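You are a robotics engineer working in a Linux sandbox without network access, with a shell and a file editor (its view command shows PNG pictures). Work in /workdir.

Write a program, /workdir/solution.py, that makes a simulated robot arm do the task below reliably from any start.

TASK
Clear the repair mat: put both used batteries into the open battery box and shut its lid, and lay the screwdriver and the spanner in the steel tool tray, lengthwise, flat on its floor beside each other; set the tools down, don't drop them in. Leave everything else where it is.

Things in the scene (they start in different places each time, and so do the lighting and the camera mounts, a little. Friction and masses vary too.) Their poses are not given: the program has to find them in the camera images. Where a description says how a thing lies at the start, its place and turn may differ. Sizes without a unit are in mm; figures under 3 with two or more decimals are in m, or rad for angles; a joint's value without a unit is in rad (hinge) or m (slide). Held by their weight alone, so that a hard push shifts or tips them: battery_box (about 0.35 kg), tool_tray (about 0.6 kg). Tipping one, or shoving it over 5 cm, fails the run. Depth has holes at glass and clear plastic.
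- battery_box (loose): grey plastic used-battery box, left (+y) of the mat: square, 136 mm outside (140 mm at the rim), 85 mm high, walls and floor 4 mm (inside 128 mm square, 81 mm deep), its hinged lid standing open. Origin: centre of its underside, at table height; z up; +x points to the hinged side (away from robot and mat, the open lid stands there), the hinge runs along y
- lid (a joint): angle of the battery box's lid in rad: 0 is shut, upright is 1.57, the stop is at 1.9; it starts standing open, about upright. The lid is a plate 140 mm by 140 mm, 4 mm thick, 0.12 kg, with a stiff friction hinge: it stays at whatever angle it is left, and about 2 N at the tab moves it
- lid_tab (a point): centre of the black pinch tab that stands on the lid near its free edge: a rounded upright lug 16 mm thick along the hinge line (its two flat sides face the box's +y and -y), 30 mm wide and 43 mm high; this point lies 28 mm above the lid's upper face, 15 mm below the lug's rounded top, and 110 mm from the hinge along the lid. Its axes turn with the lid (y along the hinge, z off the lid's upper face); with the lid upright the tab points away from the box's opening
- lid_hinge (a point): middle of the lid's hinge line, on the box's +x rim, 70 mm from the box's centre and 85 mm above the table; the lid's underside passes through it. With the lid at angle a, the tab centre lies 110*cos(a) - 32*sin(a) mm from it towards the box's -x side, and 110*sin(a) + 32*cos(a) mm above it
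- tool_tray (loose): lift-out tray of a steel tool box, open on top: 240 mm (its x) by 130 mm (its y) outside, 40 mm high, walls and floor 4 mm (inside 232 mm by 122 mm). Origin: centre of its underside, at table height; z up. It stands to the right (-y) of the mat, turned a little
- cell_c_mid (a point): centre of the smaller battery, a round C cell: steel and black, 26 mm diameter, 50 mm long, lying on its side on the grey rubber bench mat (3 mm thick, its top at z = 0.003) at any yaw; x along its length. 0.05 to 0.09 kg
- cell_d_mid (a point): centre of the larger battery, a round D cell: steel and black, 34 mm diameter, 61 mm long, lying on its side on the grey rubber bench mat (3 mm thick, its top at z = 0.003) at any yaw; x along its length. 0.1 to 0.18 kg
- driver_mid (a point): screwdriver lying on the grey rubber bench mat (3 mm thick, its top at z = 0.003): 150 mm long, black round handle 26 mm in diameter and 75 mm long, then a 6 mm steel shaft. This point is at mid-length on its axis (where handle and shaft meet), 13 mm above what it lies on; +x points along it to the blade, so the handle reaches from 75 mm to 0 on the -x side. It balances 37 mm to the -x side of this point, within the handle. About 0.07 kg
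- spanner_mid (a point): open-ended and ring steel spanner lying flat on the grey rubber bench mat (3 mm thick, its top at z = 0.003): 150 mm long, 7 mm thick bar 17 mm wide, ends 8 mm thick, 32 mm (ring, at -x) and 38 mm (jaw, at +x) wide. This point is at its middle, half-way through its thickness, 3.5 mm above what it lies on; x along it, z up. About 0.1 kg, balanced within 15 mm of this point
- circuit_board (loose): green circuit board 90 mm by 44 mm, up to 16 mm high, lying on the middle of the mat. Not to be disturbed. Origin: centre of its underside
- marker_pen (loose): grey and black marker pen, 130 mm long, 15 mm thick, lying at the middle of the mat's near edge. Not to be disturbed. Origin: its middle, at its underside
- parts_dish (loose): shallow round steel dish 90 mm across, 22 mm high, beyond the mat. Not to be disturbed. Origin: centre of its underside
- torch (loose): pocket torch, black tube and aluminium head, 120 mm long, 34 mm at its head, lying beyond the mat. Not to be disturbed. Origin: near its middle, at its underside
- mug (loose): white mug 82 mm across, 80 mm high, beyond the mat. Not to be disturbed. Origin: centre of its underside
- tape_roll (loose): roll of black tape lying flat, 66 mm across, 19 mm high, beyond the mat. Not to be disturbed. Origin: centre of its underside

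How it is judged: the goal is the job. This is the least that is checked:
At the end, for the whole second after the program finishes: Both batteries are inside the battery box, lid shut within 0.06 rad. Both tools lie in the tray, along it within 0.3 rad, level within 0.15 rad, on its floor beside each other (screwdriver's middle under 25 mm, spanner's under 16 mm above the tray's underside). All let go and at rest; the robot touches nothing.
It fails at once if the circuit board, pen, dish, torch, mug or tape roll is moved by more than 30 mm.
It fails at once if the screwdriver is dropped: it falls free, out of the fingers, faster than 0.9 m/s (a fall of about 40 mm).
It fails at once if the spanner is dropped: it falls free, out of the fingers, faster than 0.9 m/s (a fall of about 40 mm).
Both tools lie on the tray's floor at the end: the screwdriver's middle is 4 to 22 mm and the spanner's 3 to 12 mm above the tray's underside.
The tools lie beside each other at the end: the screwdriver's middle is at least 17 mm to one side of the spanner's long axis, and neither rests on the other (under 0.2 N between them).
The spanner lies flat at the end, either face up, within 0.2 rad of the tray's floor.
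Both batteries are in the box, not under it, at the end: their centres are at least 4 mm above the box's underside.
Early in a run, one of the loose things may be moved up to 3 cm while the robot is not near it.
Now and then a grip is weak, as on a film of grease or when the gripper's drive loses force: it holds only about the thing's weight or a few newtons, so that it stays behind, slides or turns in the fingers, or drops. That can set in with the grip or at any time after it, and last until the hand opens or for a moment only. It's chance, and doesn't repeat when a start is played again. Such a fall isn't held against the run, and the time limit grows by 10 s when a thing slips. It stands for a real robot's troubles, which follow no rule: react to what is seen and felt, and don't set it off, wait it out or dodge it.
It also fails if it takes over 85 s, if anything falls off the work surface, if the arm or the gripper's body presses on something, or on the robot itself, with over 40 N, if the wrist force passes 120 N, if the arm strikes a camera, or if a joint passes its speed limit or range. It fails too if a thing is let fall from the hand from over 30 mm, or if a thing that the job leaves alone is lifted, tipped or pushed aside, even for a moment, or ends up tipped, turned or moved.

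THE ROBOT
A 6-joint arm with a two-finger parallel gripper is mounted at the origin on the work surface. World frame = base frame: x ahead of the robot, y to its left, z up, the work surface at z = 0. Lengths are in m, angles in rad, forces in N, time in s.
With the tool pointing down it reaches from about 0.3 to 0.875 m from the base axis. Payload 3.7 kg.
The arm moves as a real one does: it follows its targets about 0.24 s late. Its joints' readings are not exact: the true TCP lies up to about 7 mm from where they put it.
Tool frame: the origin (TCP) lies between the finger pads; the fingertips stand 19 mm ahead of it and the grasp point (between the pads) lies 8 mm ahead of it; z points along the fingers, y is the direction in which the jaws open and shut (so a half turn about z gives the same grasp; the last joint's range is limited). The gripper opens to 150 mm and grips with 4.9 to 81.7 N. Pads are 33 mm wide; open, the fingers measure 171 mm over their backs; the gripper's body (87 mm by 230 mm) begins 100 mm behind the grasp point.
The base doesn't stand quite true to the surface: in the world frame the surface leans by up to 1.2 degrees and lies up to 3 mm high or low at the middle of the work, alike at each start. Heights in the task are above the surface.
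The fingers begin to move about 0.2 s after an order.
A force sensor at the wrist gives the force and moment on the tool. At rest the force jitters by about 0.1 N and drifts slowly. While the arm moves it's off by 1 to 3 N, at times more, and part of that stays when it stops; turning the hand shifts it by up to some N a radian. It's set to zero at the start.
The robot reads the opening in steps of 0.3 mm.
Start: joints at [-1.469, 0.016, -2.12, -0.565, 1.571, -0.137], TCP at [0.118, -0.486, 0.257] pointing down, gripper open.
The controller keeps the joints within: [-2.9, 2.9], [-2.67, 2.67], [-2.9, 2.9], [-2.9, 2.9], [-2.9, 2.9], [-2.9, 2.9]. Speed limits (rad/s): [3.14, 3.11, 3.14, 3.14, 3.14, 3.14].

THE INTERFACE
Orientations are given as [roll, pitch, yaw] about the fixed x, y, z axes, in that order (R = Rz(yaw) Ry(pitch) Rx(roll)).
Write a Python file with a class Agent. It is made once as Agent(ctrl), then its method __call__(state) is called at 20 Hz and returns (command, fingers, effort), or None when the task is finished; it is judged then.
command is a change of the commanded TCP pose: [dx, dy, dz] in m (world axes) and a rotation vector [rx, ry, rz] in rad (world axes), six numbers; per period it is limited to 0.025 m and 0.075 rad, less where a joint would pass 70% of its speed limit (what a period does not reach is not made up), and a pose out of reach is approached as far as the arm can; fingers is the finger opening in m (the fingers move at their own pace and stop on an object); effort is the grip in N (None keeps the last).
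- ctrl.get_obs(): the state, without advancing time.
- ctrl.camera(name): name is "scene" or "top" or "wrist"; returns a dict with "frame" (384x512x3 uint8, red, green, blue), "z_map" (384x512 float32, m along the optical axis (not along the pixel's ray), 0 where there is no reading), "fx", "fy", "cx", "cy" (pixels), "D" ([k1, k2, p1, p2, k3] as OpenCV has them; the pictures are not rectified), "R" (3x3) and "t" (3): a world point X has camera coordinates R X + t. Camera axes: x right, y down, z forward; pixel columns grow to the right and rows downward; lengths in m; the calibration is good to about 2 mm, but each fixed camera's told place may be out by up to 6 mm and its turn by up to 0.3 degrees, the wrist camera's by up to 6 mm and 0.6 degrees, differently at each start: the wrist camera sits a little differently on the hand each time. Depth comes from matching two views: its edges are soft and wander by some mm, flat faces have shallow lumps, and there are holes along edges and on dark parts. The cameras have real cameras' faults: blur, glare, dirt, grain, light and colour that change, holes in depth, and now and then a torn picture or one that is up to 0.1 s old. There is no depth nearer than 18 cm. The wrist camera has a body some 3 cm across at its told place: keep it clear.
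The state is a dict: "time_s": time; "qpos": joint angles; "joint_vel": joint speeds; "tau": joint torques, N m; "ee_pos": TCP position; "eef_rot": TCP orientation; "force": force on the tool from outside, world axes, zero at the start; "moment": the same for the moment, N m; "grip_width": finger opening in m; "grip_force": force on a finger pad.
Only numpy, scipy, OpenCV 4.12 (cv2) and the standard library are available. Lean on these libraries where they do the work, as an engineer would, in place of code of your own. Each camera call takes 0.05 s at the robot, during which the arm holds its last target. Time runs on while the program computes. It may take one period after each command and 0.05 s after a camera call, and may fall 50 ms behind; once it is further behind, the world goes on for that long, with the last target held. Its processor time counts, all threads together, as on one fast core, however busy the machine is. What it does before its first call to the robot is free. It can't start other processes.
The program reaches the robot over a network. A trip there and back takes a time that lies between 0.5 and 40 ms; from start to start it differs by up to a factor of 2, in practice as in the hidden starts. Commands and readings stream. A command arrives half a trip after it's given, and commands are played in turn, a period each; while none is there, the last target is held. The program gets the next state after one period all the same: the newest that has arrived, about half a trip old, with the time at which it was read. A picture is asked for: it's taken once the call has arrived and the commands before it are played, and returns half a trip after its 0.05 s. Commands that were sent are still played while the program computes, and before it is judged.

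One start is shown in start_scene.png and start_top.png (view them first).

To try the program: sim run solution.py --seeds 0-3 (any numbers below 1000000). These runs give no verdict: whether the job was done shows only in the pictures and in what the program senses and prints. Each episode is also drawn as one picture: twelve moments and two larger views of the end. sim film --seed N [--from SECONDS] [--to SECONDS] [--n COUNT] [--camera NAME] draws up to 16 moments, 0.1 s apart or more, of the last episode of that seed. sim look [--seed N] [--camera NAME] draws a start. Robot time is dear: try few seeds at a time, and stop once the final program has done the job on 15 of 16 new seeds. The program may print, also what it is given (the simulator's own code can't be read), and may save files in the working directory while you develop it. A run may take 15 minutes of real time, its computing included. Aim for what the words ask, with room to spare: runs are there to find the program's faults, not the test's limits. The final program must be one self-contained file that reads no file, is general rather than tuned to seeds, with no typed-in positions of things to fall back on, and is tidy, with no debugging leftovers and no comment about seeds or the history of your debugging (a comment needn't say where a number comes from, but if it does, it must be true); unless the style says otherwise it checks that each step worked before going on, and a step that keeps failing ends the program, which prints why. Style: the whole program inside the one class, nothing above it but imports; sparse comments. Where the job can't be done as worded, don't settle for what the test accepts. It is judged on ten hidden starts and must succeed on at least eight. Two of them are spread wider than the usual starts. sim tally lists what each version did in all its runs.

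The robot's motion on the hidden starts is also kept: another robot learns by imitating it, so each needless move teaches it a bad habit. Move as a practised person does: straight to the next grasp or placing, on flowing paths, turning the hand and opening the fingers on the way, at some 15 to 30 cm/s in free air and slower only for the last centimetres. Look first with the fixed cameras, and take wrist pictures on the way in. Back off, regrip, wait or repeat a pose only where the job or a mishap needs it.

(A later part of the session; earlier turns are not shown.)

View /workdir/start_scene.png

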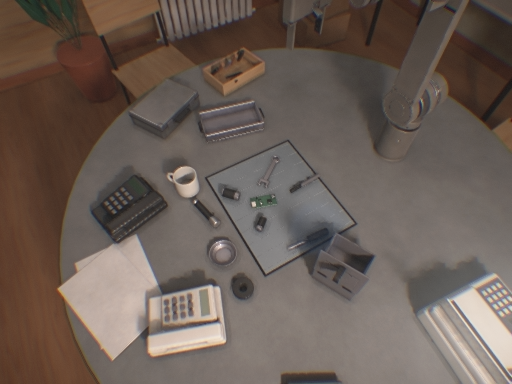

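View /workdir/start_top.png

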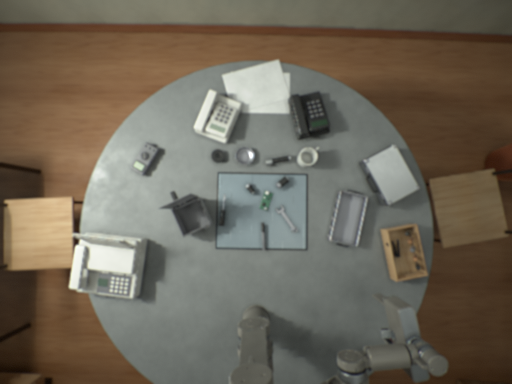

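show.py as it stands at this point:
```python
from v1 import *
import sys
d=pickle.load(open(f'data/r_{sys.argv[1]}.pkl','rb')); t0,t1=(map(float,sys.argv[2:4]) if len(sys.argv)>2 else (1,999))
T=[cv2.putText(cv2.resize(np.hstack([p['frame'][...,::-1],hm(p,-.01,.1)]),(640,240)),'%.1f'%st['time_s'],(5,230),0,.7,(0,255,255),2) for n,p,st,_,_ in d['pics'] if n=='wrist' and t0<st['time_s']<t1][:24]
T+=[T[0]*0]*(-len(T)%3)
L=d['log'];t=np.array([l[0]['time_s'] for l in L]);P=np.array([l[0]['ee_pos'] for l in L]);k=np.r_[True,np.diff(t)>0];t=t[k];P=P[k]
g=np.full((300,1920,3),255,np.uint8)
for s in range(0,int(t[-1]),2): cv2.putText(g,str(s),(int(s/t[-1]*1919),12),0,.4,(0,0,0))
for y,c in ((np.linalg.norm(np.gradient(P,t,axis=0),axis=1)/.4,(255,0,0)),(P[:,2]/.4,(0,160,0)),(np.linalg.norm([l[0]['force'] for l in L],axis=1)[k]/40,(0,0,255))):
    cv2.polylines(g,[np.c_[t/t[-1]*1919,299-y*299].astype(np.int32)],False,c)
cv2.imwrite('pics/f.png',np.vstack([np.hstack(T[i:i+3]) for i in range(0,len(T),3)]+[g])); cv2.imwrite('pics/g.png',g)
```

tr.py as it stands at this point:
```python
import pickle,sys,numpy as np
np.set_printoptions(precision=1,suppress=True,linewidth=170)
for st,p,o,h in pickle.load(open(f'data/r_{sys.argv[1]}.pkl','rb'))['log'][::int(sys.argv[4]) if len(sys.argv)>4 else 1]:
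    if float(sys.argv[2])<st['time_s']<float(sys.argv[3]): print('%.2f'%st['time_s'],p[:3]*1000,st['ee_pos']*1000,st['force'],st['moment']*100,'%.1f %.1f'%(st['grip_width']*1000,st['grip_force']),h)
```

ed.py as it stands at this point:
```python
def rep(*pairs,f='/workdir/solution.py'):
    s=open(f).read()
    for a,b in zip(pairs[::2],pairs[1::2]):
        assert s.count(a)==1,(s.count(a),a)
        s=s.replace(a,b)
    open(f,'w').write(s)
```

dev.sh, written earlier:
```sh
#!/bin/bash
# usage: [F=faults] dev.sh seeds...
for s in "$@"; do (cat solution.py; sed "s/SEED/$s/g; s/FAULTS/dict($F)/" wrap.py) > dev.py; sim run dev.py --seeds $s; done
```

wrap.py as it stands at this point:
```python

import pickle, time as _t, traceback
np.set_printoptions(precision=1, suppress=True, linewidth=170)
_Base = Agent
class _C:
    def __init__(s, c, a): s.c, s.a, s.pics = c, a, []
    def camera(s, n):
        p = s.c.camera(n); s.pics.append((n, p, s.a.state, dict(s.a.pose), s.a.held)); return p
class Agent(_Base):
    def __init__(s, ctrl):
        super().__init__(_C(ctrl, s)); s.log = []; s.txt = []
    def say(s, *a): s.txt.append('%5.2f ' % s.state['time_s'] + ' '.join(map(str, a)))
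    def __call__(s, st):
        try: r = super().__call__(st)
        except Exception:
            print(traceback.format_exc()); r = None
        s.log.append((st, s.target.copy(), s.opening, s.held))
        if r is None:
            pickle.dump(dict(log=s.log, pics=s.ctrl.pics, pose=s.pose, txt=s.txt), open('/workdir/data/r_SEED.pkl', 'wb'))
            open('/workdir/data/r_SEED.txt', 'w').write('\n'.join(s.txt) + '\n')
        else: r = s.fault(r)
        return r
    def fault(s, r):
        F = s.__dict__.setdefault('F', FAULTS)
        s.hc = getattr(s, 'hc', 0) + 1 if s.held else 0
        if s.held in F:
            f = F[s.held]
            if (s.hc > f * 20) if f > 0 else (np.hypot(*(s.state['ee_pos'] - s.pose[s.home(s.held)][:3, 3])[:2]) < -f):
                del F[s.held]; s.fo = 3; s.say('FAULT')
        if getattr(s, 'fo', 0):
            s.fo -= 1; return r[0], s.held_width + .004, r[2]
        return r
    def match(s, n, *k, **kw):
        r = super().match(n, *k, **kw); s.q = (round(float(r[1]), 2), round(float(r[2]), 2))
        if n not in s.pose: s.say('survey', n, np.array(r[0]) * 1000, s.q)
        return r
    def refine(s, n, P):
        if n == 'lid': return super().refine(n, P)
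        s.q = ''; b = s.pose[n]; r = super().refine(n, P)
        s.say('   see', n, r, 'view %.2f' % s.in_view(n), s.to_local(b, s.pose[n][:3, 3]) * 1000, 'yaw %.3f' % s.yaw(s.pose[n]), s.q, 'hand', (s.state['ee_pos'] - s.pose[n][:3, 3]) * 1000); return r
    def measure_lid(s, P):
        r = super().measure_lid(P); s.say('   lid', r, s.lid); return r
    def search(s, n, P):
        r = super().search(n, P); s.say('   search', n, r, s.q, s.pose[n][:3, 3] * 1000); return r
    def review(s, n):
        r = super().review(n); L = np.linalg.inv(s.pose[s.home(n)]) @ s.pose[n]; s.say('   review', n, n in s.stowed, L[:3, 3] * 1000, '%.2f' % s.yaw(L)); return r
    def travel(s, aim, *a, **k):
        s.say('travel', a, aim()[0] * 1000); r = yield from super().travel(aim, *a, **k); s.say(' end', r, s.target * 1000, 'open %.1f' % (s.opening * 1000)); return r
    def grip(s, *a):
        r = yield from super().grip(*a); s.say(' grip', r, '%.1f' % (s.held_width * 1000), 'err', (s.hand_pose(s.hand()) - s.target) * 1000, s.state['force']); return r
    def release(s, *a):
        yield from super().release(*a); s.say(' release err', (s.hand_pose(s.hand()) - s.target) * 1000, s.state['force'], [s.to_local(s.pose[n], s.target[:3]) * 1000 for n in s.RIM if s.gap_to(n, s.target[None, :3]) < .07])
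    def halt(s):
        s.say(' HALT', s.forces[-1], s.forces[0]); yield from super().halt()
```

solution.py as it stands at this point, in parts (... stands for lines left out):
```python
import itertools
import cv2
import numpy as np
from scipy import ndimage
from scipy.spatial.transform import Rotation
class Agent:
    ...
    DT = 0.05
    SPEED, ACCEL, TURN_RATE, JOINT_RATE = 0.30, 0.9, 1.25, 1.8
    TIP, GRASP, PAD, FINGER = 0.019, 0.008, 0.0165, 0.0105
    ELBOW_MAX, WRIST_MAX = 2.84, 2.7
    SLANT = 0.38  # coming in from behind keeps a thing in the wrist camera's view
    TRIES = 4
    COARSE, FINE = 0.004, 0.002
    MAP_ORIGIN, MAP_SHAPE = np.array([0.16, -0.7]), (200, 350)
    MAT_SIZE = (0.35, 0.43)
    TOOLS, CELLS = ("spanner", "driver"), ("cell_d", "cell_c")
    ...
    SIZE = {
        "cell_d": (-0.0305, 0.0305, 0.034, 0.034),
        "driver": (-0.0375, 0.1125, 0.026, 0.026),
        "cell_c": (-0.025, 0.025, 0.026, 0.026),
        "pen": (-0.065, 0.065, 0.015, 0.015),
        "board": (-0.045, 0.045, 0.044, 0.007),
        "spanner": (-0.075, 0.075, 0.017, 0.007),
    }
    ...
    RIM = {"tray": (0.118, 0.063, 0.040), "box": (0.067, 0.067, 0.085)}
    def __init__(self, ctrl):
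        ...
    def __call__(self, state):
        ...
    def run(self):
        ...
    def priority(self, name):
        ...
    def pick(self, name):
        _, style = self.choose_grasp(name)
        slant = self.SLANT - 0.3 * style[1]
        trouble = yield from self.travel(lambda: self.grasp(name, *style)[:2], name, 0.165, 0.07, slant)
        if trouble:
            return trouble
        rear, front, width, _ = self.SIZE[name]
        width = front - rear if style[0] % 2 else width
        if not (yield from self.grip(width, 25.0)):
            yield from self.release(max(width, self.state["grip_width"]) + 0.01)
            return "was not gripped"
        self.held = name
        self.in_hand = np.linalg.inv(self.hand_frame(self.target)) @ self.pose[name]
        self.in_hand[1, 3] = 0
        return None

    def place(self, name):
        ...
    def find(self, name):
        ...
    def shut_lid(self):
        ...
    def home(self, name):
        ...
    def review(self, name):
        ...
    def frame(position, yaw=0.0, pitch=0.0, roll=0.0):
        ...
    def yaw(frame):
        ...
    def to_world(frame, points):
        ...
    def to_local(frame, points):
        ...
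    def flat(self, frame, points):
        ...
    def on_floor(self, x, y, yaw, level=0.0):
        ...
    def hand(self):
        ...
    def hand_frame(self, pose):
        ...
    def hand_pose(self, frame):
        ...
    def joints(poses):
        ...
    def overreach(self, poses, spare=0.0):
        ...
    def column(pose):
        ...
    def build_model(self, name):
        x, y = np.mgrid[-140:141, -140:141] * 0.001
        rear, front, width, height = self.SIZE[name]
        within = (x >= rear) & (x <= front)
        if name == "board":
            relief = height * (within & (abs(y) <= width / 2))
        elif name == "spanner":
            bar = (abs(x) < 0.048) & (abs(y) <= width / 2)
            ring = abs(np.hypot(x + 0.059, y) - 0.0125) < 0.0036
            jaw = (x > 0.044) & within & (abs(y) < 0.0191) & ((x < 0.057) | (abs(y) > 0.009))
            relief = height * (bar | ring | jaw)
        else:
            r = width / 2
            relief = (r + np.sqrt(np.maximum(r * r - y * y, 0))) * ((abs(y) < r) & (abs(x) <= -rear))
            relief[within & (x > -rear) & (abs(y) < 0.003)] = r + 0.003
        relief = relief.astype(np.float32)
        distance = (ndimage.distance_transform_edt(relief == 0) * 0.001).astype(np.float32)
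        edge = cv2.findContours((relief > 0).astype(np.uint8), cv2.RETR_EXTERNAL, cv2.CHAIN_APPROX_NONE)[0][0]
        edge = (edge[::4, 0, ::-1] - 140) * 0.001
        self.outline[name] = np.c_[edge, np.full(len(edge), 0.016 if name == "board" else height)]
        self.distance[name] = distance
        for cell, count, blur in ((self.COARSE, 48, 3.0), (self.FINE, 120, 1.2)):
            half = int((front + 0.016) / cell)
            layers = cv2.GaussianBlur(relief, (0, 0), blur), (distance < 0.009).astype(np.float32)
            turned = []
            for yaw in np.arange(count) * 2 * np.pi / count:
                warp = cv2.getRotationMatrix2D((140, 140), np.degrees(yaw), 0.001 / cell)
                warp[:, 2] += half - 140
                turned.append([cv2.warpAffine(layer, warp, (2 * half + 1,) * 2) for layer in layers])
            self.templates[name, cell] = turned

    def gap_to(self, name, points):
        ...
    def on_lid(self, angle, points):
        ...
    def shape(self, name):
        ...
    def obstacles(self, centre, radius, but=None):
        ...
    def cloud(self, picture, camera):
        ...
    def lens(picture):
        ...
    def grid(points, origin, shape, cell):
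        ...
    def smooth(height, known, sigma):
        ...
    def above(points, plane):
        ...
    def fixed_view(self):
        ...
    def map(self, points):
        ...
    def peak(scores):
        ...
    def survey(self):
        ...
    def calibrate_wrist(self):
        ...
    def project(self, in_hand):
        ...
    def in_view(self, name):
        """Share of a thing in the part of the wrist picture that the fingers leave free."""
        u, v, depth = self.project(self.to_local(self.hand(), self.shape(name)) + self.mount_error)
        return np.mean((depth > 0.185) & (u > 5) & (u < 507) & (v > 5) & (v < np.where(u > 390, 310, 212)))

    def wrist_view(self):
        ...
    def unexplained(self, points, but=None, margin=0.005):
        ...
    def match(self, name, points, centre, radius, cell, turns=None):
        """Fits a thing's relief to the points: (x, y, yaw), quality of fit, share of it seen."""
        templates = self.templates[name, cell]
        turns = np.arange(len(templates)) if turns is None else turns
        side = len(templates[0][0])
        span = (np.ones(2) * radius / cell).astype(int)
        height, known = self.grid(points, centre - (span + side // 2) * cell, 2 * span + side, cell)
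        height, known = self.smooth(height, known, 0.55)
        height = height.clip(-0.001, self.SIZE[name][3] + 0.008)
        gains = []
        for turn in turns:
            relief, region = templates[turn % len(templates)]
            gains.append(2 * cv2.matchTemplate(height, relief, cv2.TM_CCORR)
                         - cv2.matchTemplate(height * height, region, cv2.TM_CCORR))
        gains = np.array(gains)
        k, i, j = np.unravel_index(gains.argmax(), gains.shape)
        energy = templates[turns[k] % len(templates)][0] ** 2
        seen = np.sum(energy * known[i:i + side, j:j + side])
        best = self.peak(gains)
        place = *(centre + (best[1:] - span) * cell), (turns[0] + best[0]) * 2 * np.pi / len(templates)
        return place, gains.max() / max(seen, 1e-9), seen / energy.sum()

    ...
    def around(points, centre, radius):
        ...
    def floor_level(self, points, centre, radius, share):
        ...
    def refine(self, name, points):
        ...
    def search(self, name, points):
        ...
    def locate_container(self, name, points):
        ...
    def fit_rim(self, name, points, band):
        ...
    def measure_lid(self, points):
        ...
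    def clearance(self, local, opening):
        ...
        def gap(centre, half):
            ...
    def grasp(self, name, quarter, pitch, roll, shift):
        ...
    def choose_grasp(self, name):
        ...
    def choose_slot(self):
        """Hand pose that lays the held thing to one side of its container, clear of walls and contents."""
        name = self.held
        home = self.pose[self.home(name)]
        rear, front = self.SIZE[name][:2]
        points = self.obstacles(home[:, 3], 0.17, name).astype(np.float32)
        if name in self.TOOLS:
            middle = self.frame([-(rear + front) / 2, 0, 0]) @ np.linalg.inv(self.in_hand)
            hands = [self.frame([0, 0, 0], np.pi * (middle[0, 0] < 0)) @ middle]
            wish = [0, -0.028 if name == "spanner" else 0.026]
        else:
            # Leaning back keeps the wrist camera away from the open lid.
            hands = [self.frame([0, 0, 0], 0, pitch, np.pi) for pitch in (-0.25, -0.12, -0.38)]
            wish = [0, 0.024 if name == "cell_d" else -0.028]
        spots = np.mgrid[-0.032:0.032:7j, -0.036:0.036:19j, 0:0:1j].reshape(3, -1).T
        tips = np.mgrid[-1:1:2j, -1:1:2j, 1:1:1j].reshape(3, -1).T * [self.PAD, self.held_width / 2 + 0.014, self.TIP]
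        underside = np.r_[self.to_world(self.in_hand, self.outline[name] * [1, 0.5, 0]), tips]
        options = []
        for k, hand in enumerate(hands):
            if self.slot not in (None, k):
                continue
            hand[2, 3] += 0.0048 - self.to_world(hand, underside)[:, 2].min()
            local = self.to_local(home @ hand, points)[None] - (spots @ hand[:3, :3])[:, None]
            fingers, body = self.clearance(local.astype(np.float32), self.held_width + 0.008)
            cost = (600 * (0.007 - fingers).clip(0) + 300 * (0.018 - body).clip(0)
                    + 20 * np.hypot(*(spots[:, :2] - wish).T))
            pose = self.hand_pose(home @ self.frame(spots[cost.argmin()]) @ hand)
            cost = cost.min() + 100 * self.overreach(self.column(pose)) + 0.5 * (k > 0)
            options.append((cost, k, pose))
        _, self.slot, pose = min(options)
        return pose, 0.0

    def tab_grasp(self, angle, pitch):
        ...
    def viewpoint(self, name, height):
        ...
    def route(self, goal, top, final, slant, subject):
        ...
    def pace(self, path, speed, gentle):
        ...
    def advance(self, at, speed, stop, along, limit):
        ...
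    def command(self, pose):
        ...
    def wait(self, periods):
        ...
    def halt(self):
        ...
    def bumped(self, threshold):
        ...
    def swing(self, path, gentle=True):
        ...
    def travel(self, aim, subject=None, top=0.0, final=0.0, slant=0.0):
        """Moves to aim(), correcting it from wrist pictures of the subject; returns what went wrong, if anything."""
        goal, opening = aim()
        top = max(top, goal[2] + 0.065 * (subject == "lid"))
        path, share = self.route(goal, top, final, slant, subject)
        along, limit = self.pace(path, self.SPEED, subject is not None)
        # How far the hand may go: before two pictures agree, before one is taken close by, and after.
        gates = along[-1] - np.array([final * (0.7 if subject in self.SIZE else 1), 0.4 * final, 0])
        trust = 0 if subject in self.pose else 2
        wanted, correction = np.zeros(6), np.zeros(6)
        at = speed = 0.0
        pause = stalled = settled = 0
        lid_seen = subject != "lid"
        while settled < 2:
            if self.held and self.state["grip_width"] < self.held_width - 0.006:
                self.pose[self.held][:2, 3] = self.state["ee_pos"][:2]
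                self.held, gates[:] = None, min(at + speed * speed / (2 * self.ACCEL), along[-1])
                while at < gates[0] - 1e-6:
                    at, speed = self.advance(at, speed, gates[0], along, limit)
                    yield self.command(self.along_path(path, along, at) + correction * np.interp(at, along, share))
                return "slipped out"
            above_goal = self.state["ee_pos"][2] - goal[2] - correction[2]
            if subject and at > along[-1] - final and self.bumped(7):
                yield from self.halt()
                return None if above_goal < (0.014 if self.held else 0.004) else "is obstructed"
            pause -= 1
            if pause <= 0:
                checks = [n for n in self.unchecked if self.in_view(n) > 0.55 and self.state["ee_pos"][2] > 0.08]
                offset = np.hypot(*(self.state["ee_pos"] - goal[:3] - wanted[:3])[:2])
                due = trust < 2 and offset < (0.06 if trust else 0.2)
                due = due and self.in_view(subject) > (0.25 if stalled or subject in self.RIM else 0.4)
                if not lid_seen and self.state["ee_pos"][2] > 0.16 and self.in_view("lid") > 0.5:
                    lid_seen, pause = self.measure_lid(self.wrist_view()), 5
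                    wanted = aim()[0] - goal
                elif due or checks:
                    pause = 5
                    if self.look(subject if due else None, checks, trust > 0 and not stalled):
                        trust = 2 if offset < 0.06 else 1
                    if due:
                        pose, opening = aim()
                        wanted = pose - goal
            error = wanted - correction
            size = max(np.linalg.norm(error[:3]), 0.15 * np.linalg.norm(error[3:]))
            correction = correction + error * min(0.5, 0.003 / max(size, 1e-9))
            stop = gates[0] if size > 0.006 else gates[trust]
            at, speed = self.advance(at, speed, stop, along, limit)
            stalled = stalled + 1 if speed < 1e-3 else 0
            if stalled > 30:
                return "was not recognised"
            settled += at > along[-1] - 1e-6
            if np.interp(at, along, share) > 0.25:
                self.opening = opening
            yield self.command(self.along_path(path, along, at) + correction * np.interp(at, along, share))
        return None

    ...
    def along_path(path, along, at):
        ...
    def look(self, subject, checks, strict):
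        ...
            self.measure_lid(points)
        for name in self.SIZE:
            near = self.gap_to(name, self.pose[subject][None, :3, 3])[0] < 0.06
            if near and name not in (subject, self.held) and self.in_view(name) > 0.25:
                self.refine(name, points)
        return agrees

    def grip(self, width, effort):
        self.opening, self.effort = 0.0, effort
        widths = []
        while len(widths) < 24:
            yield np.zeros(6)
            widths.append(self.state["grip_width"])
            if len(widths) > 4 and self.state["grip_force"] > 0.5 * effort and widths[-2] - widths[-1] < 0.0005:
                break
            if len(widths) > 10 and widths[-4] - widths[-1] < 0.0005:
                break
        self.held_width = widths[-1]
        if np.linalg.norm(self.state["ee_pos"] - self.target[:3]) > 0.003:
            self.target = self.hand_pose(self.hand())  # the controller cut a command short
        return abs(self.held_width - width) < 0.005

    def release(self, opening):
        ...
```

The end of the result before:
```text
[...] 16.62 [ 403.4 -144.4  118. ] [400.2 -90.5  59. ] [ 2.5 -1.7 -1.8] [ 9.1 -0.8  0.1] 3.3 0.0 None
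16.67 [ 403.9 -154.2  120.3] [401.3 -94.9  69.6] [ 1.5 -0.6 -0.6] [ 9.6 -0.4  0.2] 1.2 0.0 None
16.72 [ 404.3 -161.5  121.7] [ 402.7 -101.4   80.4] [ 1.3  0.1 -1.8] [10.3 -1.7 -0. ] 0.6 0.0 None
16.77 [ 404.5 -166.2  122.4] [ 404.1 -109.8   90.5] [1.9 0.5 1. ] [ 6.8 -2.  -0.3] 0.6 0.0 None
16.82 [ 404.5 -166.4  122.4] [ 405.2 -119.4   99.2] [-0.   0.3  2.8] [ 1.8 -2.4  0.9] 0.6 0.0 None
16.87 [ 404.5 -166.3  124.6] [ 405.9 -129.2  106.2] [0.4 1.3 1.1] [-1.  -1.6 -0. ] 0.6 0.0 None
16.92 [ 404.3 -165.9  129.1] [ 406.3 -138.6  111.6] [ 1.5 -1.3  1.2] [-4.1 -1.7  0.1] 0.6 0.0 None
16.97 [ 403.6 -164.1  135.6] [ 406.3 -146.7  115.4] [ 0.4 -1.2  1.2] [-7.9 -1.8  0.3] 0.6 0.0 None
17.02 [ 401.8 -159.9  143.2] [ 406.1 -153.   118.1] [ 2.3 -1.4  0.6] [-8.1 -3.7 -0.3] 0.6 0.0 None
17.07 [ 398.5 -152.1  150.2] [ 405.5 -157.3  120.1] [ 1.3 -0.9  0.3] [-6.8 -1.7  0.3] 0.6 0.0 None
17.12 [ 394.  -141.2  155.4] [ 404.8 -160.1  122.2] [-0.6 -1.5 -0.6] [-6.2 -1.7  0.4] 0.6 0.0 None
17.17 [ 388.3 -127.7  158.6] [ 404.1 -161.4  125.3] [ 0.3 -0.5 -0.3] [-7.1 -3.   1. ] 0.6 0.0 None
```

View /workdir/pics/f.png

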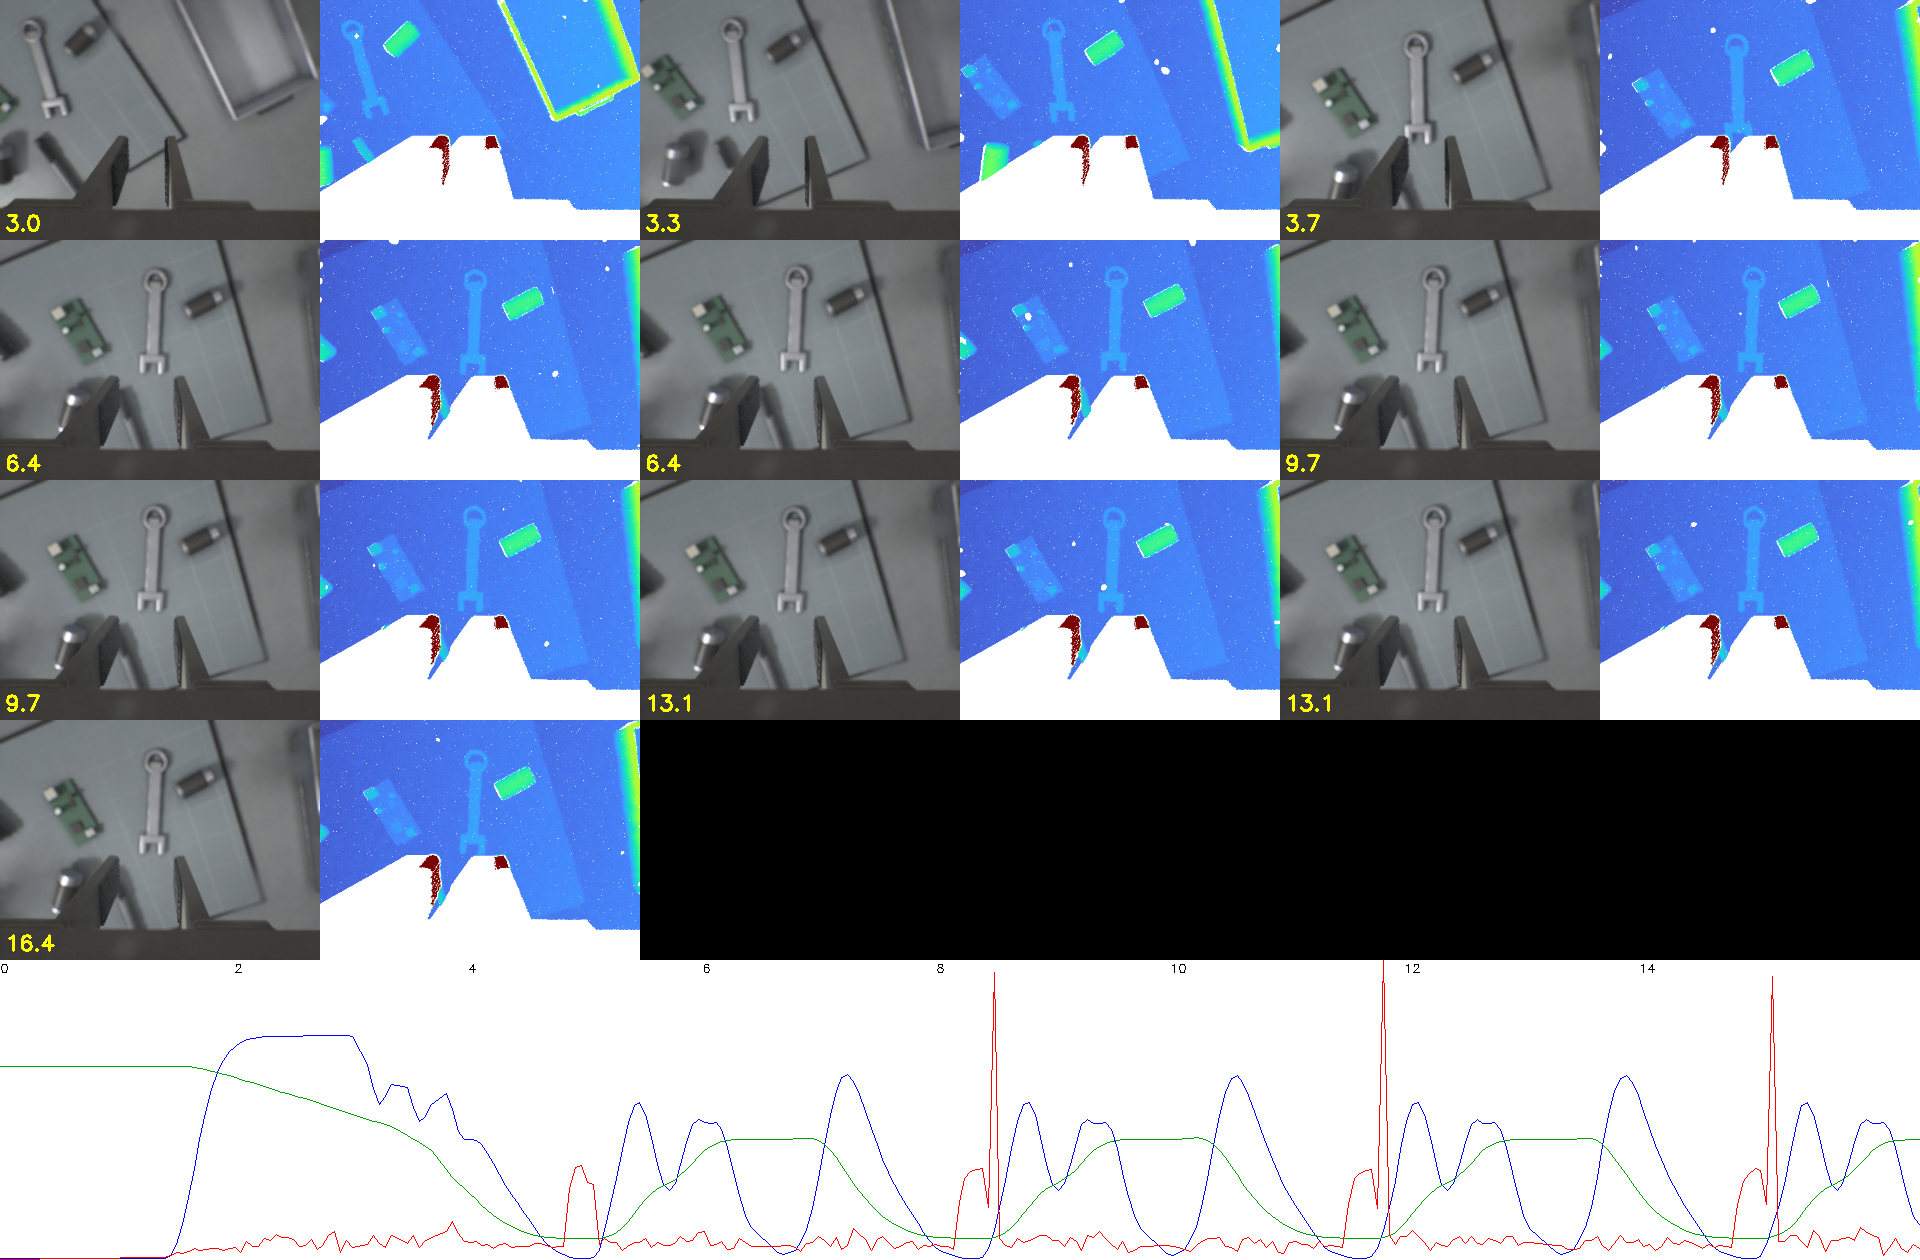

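```bash
cd /workdir; python3 show.py 4 21 24; cp pics/f.png pics/a.png; python3 show.py 0 26.7 28; python3 -c "
import cv2,numpy as np
cv2.imwrite('pics/f.png',cv2.resize(np.vstack([cv2.imread('pics/'+n)[:240,:1280] for n in('a.png','f.png')]),None,fx=1.5,fy=1.5))"; grep -E "grip|review|False|lid" data/r_11.txt;  python3 tr.py 4 22.2 23
```

View /workdir/pics/f.png

```text
 0.00    lid True 1.4593112303714413
 4.87  grip True 16.1 err [ 0.1 -0.3  1.4  0.  -1.9 -0.6] [-1.9  1.1  4.5]
 8.59    review spanner True [  0.5 -28.9   4.5] 3.14
10.02    see driver False view 0.41 [0. 0. 0.] yaw -1.159 (0.3, 0.82) hand [-18.1 -73.2 168.8]
11.92  grip True 24.4 err [ 0.3  0.2  1.2  0.3 -0.8  1.7] [-3.8  0.   8.4]
15.63    review driver True [-21.6  24.9   4.1] -0.02
17.82  grip True 33.7 err [-0.1 -0.3  1.3  0.1 -2.  -0.9] [-2.8  1.7  6.7]
19.97    lid True 1.4868364668522567
20.30    lid True 1.4873859184095888
20.63    lid True 1.4904124771334128
25.37  grip True 25.6 err [ 0.2  0.1  1.2 -0.  -1.4  1.1] [-2.7  1.4  4.5]
27.22    lid True 1.4909882944674715
27.55    lid True 1.4885818262147765
28.68 travel ('lid', 0.0, 0.03) [458.3 427.  197.5 278.4 233.7 -21.6]
29.63    lid True 1.4934550598854957
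31.47  grip True 16.1 err [ 0.2  0.   1.1  0.3 -1.8  0.5] [ 0.3 -0.5  2.6]
35.17    lid True -0.017021555230561036
22.23 [ 400.  -440.9   33.9] [ 400.3 -441.    45.1] [ 1.6  0.1 -1.8] [ 0.4 -3.6  0.8] 24.4 25.0 None
22.28 [ 400.  -440.9   33.9] [ 400.2 -441.    42.1] [ 1.7 -0.8 -1.9] [ 0.9 -4.5  0.6] 24.4 25.0 None
22.33 [ 400.  -440.9   33.9] [ 400.1 -441.    39.6] [ 1.6 -0.7 -1.6] [ 0.8 -4.   0.8] 24.4 25.0 None
22.38 [ 400.  -440.9   33.9] [ 400.1 -441.    37.9] [ 2.5 -0.7 -1. ] [ 0.2 -4.   1.4] 24.4 25.0 None
22.43 [ 400.  -440.9   33.9] [ 400.1 -441.    36.7] [ 1.4  0.3 -1.1] [ 0.8 -3.5  0.6] 24.4 25.0 None
22.48 [ 400.  -440.9   33.9] [ 400.1 -441.1   36. ] [ 1.  -0.1 -0.6] [-0.3 -3.2  1.2] 24.7 5.8 None
22.53 [ 400.  -440.9   36.1] [ 400.2 -441.2   35.6] [ 1.3 -0.1 -0.2] [ 0.1 -4.   1.3] 28.9 0.0 None
22.58 [ 400.  -440.9   40.6] [ 400.2 -441.3   35.4] [ 1.2 -0.6 -0. ] [ 0.2 -4.6  1.3] 31.3 0.0 None
22.63 [ 400.  -440.9   47.4] [ 400.3 -441.4   35.3] [ 0.9 -0.6  0.3] [ 0.4 -4.1  0.8] 31.9 0.0 None
22.68 [ 400.  -440.9   56.4] [ 400.2 -441.3   35.1] [ 1.  -0.6 -0.2] [ 1.9 -3.5  0.7] 32.2 0.0 None
22.73 [ 400.  -440.9   67.6] [ 400.2 -441.3   35.2] [ 1.  -0.7  0.2] [-0.3 -4.9  0.8] 32.5 0.0 None
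22.78 [ 400.  -440.9   81.1] [ 399.9 -440.9   35.8] [ 0.4 -0.4 -0.1] [-0.5 -5.5  0.8] 32.5 0.0 None
22.83 [ 400.1 -440.1   96.1] [ 399.4 -440.3   37.8] [ 0.3 -1.1 -0.8] [-0.7 -4.8  0.9] 32.5 0.0 None
22.88 [ 400.9 -436.8  110.7] [ 399.  -439.8   41.7] [ 1.1 -1.5 -0.8] [ 2.1 -3.8  1.1] 32.5 0.0 None
22.93 [ 402.3 -430.7  124.3] [ 398.9 -439.7   48. ] [ 1.1 -1.2 -1.5] [ 1.2 -3.6  1. ] 32.5 0.0 None
22.98 [ 404.4 -421.7  136. ] [ 399.1 -439.8   56.4] [ 0.5 -1.6 -1. ] [ 0.4 -4.8  1. ] 32.5 0.0 None
```

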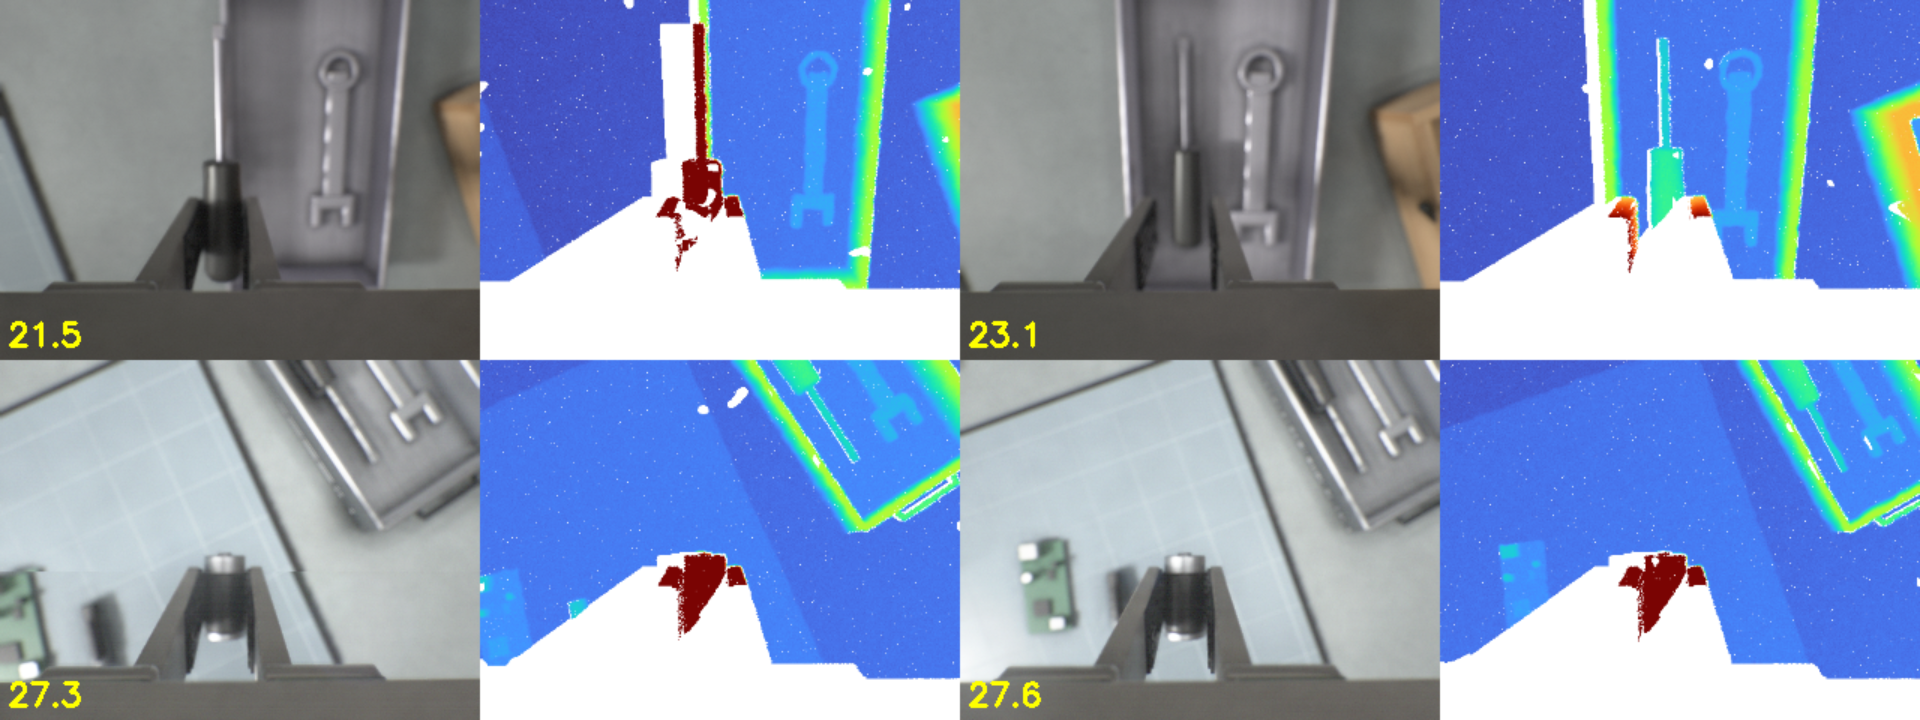

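```bash
cd /workdir; python3 - <<'E'
from ed import rep
rep('''        gains = []
        for turn in turns:
            relief, region = templates[turn % len(templates)]
            gains.append(2 * cv2.matchTemplate(height, relief, cv2.TM_CCORR)
                         - cv2.matchTemplate(height * height, region, cv2.TM_CCORR))
        gains = np.array(gains)
        k, i, j = np.unravel_index(gains.argmax(), gains.shape)
        energy = templates[turns[k] % len(templates)][0] ** 2
        seen = np.sum(energy * known[i:i + side, j:j + side])
        best = self.peak(gains)
''','''        scores, visible = [], []
        for turn in turns:
            relief, region = templates[turn % len(templates)]
            visible.append(cv2.matchTemplate(known, relief * relief, cv2.TM_CCORR))
            scores.append(2 * cv2.matchTemplate(height, relief, cv2.TM_CCORR) - visible[-1] / 2
                          - cv2.matchTemplate(height * height, region, cv2.TM_CCORR))
        scores = np.array(scores)
        seen = max(np.ravel(visible)[scores.argmax()], 1e-9)
        best = self.peak(scores)
''','return place, gains.max() / max(seen, 1e-9), seen / energy.sum()','return place, scores.max() / seen + 0.5, seen / np.sum(relief * relief)',
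'''        u, v, depth = self.project(self.to_local(self.hand(), self.shape(name)) + self.mount_error)
''','''        points = self.shape(name)
        if name == "driver":
            points = points[self.outline[name][:, 0] < 0.04]
        u, v, depth = self.project(self.to_local(self.hand(), points) + self.mount_error)
''','self.in_view(n) > 0.55','self.in_view(n) > 0.45','hand[2, 3] += 0.0048','hand[2, 3] += 0.0042',
'''        rear, front, width, _ = self.SIZE[name]
        width = front - rear if style''','''        if name == "spanner":
            yield from self.touch_down()
        rear, front, width, _ = self.SIZE[name]
        width = front - rear if style''',
'self.in_hand = np.linalg.inv(self.hand_frame(self.target)) @ self.pose[name]','self.in_hand = np.linalg.inv(self.hand()) @ self.pose[name]',
'hand[2, 3] += 0.0042','hand[2, 3] += 0.0035',
'''    def grip(self, width''','''    def touch_down(self):
        """Creeps on until the fingertips feel the floor, for a deep grip on a flat thing."""
        free = np.median(self.forces, axis=0)[2]
        for _ in range(16):
            if self.state["force"][2] - free > 3:
                yield self.command(np.r_[self.target[:2], self.state["ee_pos"][2] + 0.0002, self.target[3:]])
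                return
            yield self.command(self.target - [0, 0, 0.0004, 0, 0, 0])

    def grip(self, width''',
'''            if subject and at > along[-1] - final and self.bumped(7):
                yield from self.halt()
                return None if above_goal < (0.014 if self.held else 0.004) else "is obstructed"
''','''            # A thing that has turned in the fingers touches early, and is let pivot flat.
            if subject and at > along[-1] - final and self.bumped(22 if self.held and above_goal > 0.006 else 7):
                yield from self.halt()
                return None if above_goal < (0.02 if self.held else 0.004) else "is obstructed"
''')
rep('''    def halt(s):''','''    def touch_down(s):
        z = s.target[2]; yield from super().touch_down(); s.say(' touch %.1f (expect -1)' % ((s.state['ee_pos'][2] - z) * 1000), s.state['force'])
    def halt(s):''',f='wrap.py')
E
./dev.sh 8; F="spanner=0.9,cell_d=1.0" ./dev.sh 5; F="driver=-0.12,cell_c=-0.15" ./dev.sh 15; grep -E "grip|touch|HALT|False|search|review|FAULT" data/r_{8,5,15}.txt
```

```text
seed 8: ran (37.5 s, 0.53 s of it while the program computed)
  peaks (forces smoothed over 0.04 s; joint_speed as a share of its limit): {'wrist_N': 47.19, 'joint_speed': 0.57}
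  printed:
    Done: tools in the tray, batteries in the box, lid shut.
seed 8 drawn, picture: /workdir/pics/film_12_8.png
1 run
seed 5: ran (18.22 s, 1.89 s of it while the program computed)
  peaks (forces smoothed over 0.04 s; joint_speed as a share of its limit): {'wrist_N': 22.52, 'joint_speed': 0.57}
  printed:
    8.1 s: spanner slipped out, looking for it again
    Stopped: cannot find the spanner
seed 5 drawn, picture: /workdir/pics/film_13_5.png
1 run
seed 15: ran (41.67 s, 0.73 s of it while the program computed)
  peaks (forces smoothed over 0.04 s; joint_speed as a share of its limit): {'wrist_N': 30.03, 'joint_speed': 0.51}
  printed:
    15.1 s: driver slipped out, looking for it again
    19.9 s: cell_d slipped out, looking for it again
    32.9 s: cell_c slipped out, looking for it again
    Done: tools in the tray, batteries in the box, lid shut.
seed 15 drawn, picture: /workdir/pics/film_14_15.png
1 run
data/r_8.txt: 5.26  touch -3.6 (expect -1) [-11.3   3.4  18. ]
data/r_8.txt: 5.71  grip True 16.7 err [0. 0. 0. 0. 0. 0.] [-9.   7.2 25.5]
data/r_8.txt: 9.72    review spanner True [ -1.5 -29.    4.6] 3.14
data/r_8.txt:12.37  grip True 24.4 err [-2.2 -0.2 -1.4 -0.8  5.6 -3.5] [-4.3 -0.3  8.9]
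data/r_8.txt:16.29    review driver True [-36.7  24.9   4.2] -0.02
data/r_8.txt:19.20  grip True 33.7 err [-2.2  0.3 -1.3 -1.   5.3 -1.5] [-8.2  0.9 11.3]
data/r_8.txt:20.40    lid False 1.464904745873201
data/r_8.txt:26.53  grip True 25.6 err [-1.8 -0.5 -1.6 -0.8  7.  -4. ] [-0.7  2.7  5.5]
data/r_8.txt:28.28    lid False 1.487728260185082
data/r_8.txt:32.89  grip True 16.1 err [-1.9  0.  -1.6 -0.9  5.2 -3.6] [2.1 0.3 2.1]
data/r_5.txt: 5.94  touch -3.1 (expect -1) [-11.3  -0.7  16.9]
data/r_5.txt: 6.39  grip True 16.7 err [ 0.3  0.1 -0.2  0.1  1.   0.8] [-0.4  0.1  6.1]
data/r_5.txt: 7.29 FAULT
data/r_5.txt: 9.19    see spanner False view 1.00 [0. 0. 0.] yaw 0.985 (-0.01, 0.62) hand [-47.2  31.9 159. ]
data/r_5.txt: 9.19    search spanner False (0.66, 0.08) [492.5 -94.5   1.8]
data/r_5.txt: 9.19    search spanner True (0.72, 0.36) [ 224.2 -685.9   15.4]
data/r_5.txt:12.72    see spanner False view 1.00 [0. 0. 0.] yaw 0.281 (-0.3, 0.9) hand [-43.7  43.1 185.3]
data/r_5.txt:12.72    search spanner True (0.74, 0.61) [ 285.  -700.    13.3]
data/r_5.txt:12.72    see spanner False view 0.88 [0. 0. 0.] yaw 3.115 (-639.39, 0.0) hand [-104.5   57.3  187.3]
data/r_5.txt:12.72    search spanner False (0.73, 0.28) [ 285.  -700.    13.3]
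data/r_5.txt:14.47    see spanner False view 1.00 [0. 0. 0.] yaw 3.115 (-0.41, 0.59) hand [-51.2  37.7 226.4]
data/r_5.txt:14.47    search spanner True (0.72, 0.53) [ 285.2 -700.    13.1]
data/r_5.txt:14.47    see spanner False view 1.00 [0. 0. 0.] yaw -3.132 (-0.52, 0.58) hand [-51.4  37.7 226.6]
data/r_5.txt:14.47    search spanner False (0.8, 0.32) [ 285.2 -700.    13.1]
data/r_5.txt:15.98    see spanner False view 1.00 [0. 0. 0.] yaw -3.132 (-0.53, 0.57) hand [-47.   36.4 264.2]
data/r_5.txt:15.98    search spanner True (0.76, 0.53) [ 286.3 -700.    13. ]
data/r_5.txt:15.98    see spanner False view 1.00 [0. 0. 0.] yaw -3.114 (-0.51, 0.58) hand [-48.   36.4 264.3]
data/r_5.txt:15.98    search spanner False (0.78, 0.32) [ 286.3 -700.    13. ]
data/r_15.txt: 5.61  touch -3.0 (expect -1) [-18.2  -1.3  20.8]
data/r_15.txt: 6.06  grip True 16.7 err [ 0.6 -0.2 -0.1 -0.3 -1.2 -1.7] [ 0.5 -1.3  1.5]
data/r_15.txt:10.01    review spanner True [ -0.3 -27.4   4.7] -0.02
data/r_15.txt:12.84  grip True 24.4 err [ 0.3 -0.6  1.4 -0.1 -0.7 -1.9] [-7.1 -0.9 10.5]
data/r_15.txt:14.47 FAULT
data/r_15.txt:16.26    review driver True [-21.2   0.3   4.3] -0.05
data/r_15.txt:19.18  grip True 33.7 err [ 0.1  0.   1.4 -0.  -2.1  0.6] [-4.3  0.9  5.5]
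data/r_15.txt:20.77    review cell_d False [  48.9 -411.9    1.1] 2.25
data/r_15.txt:22.68  grip True 33.7 err [ 0.1 -0.1  1.4 -0.  -2.3  0.1] [-4.4  1.1  5.6]
data/r_15.txt:30.23  grip True 25.6 err [ 0.2 -0.   1.2  0.1 -1.9  0.4] [-3.4  1.8  5.1]
data/r_15.txt:32.17 FAULT
data/r_15.txt:34.15    review cell_c True [26.8  3.   3.8] -2.86
data/r_15.txt:36.57  grip True 16.1 err [ 0.1  0.1  1.  -0.5 -1.8  0.3] [-2.  -0.6  2.7]
```

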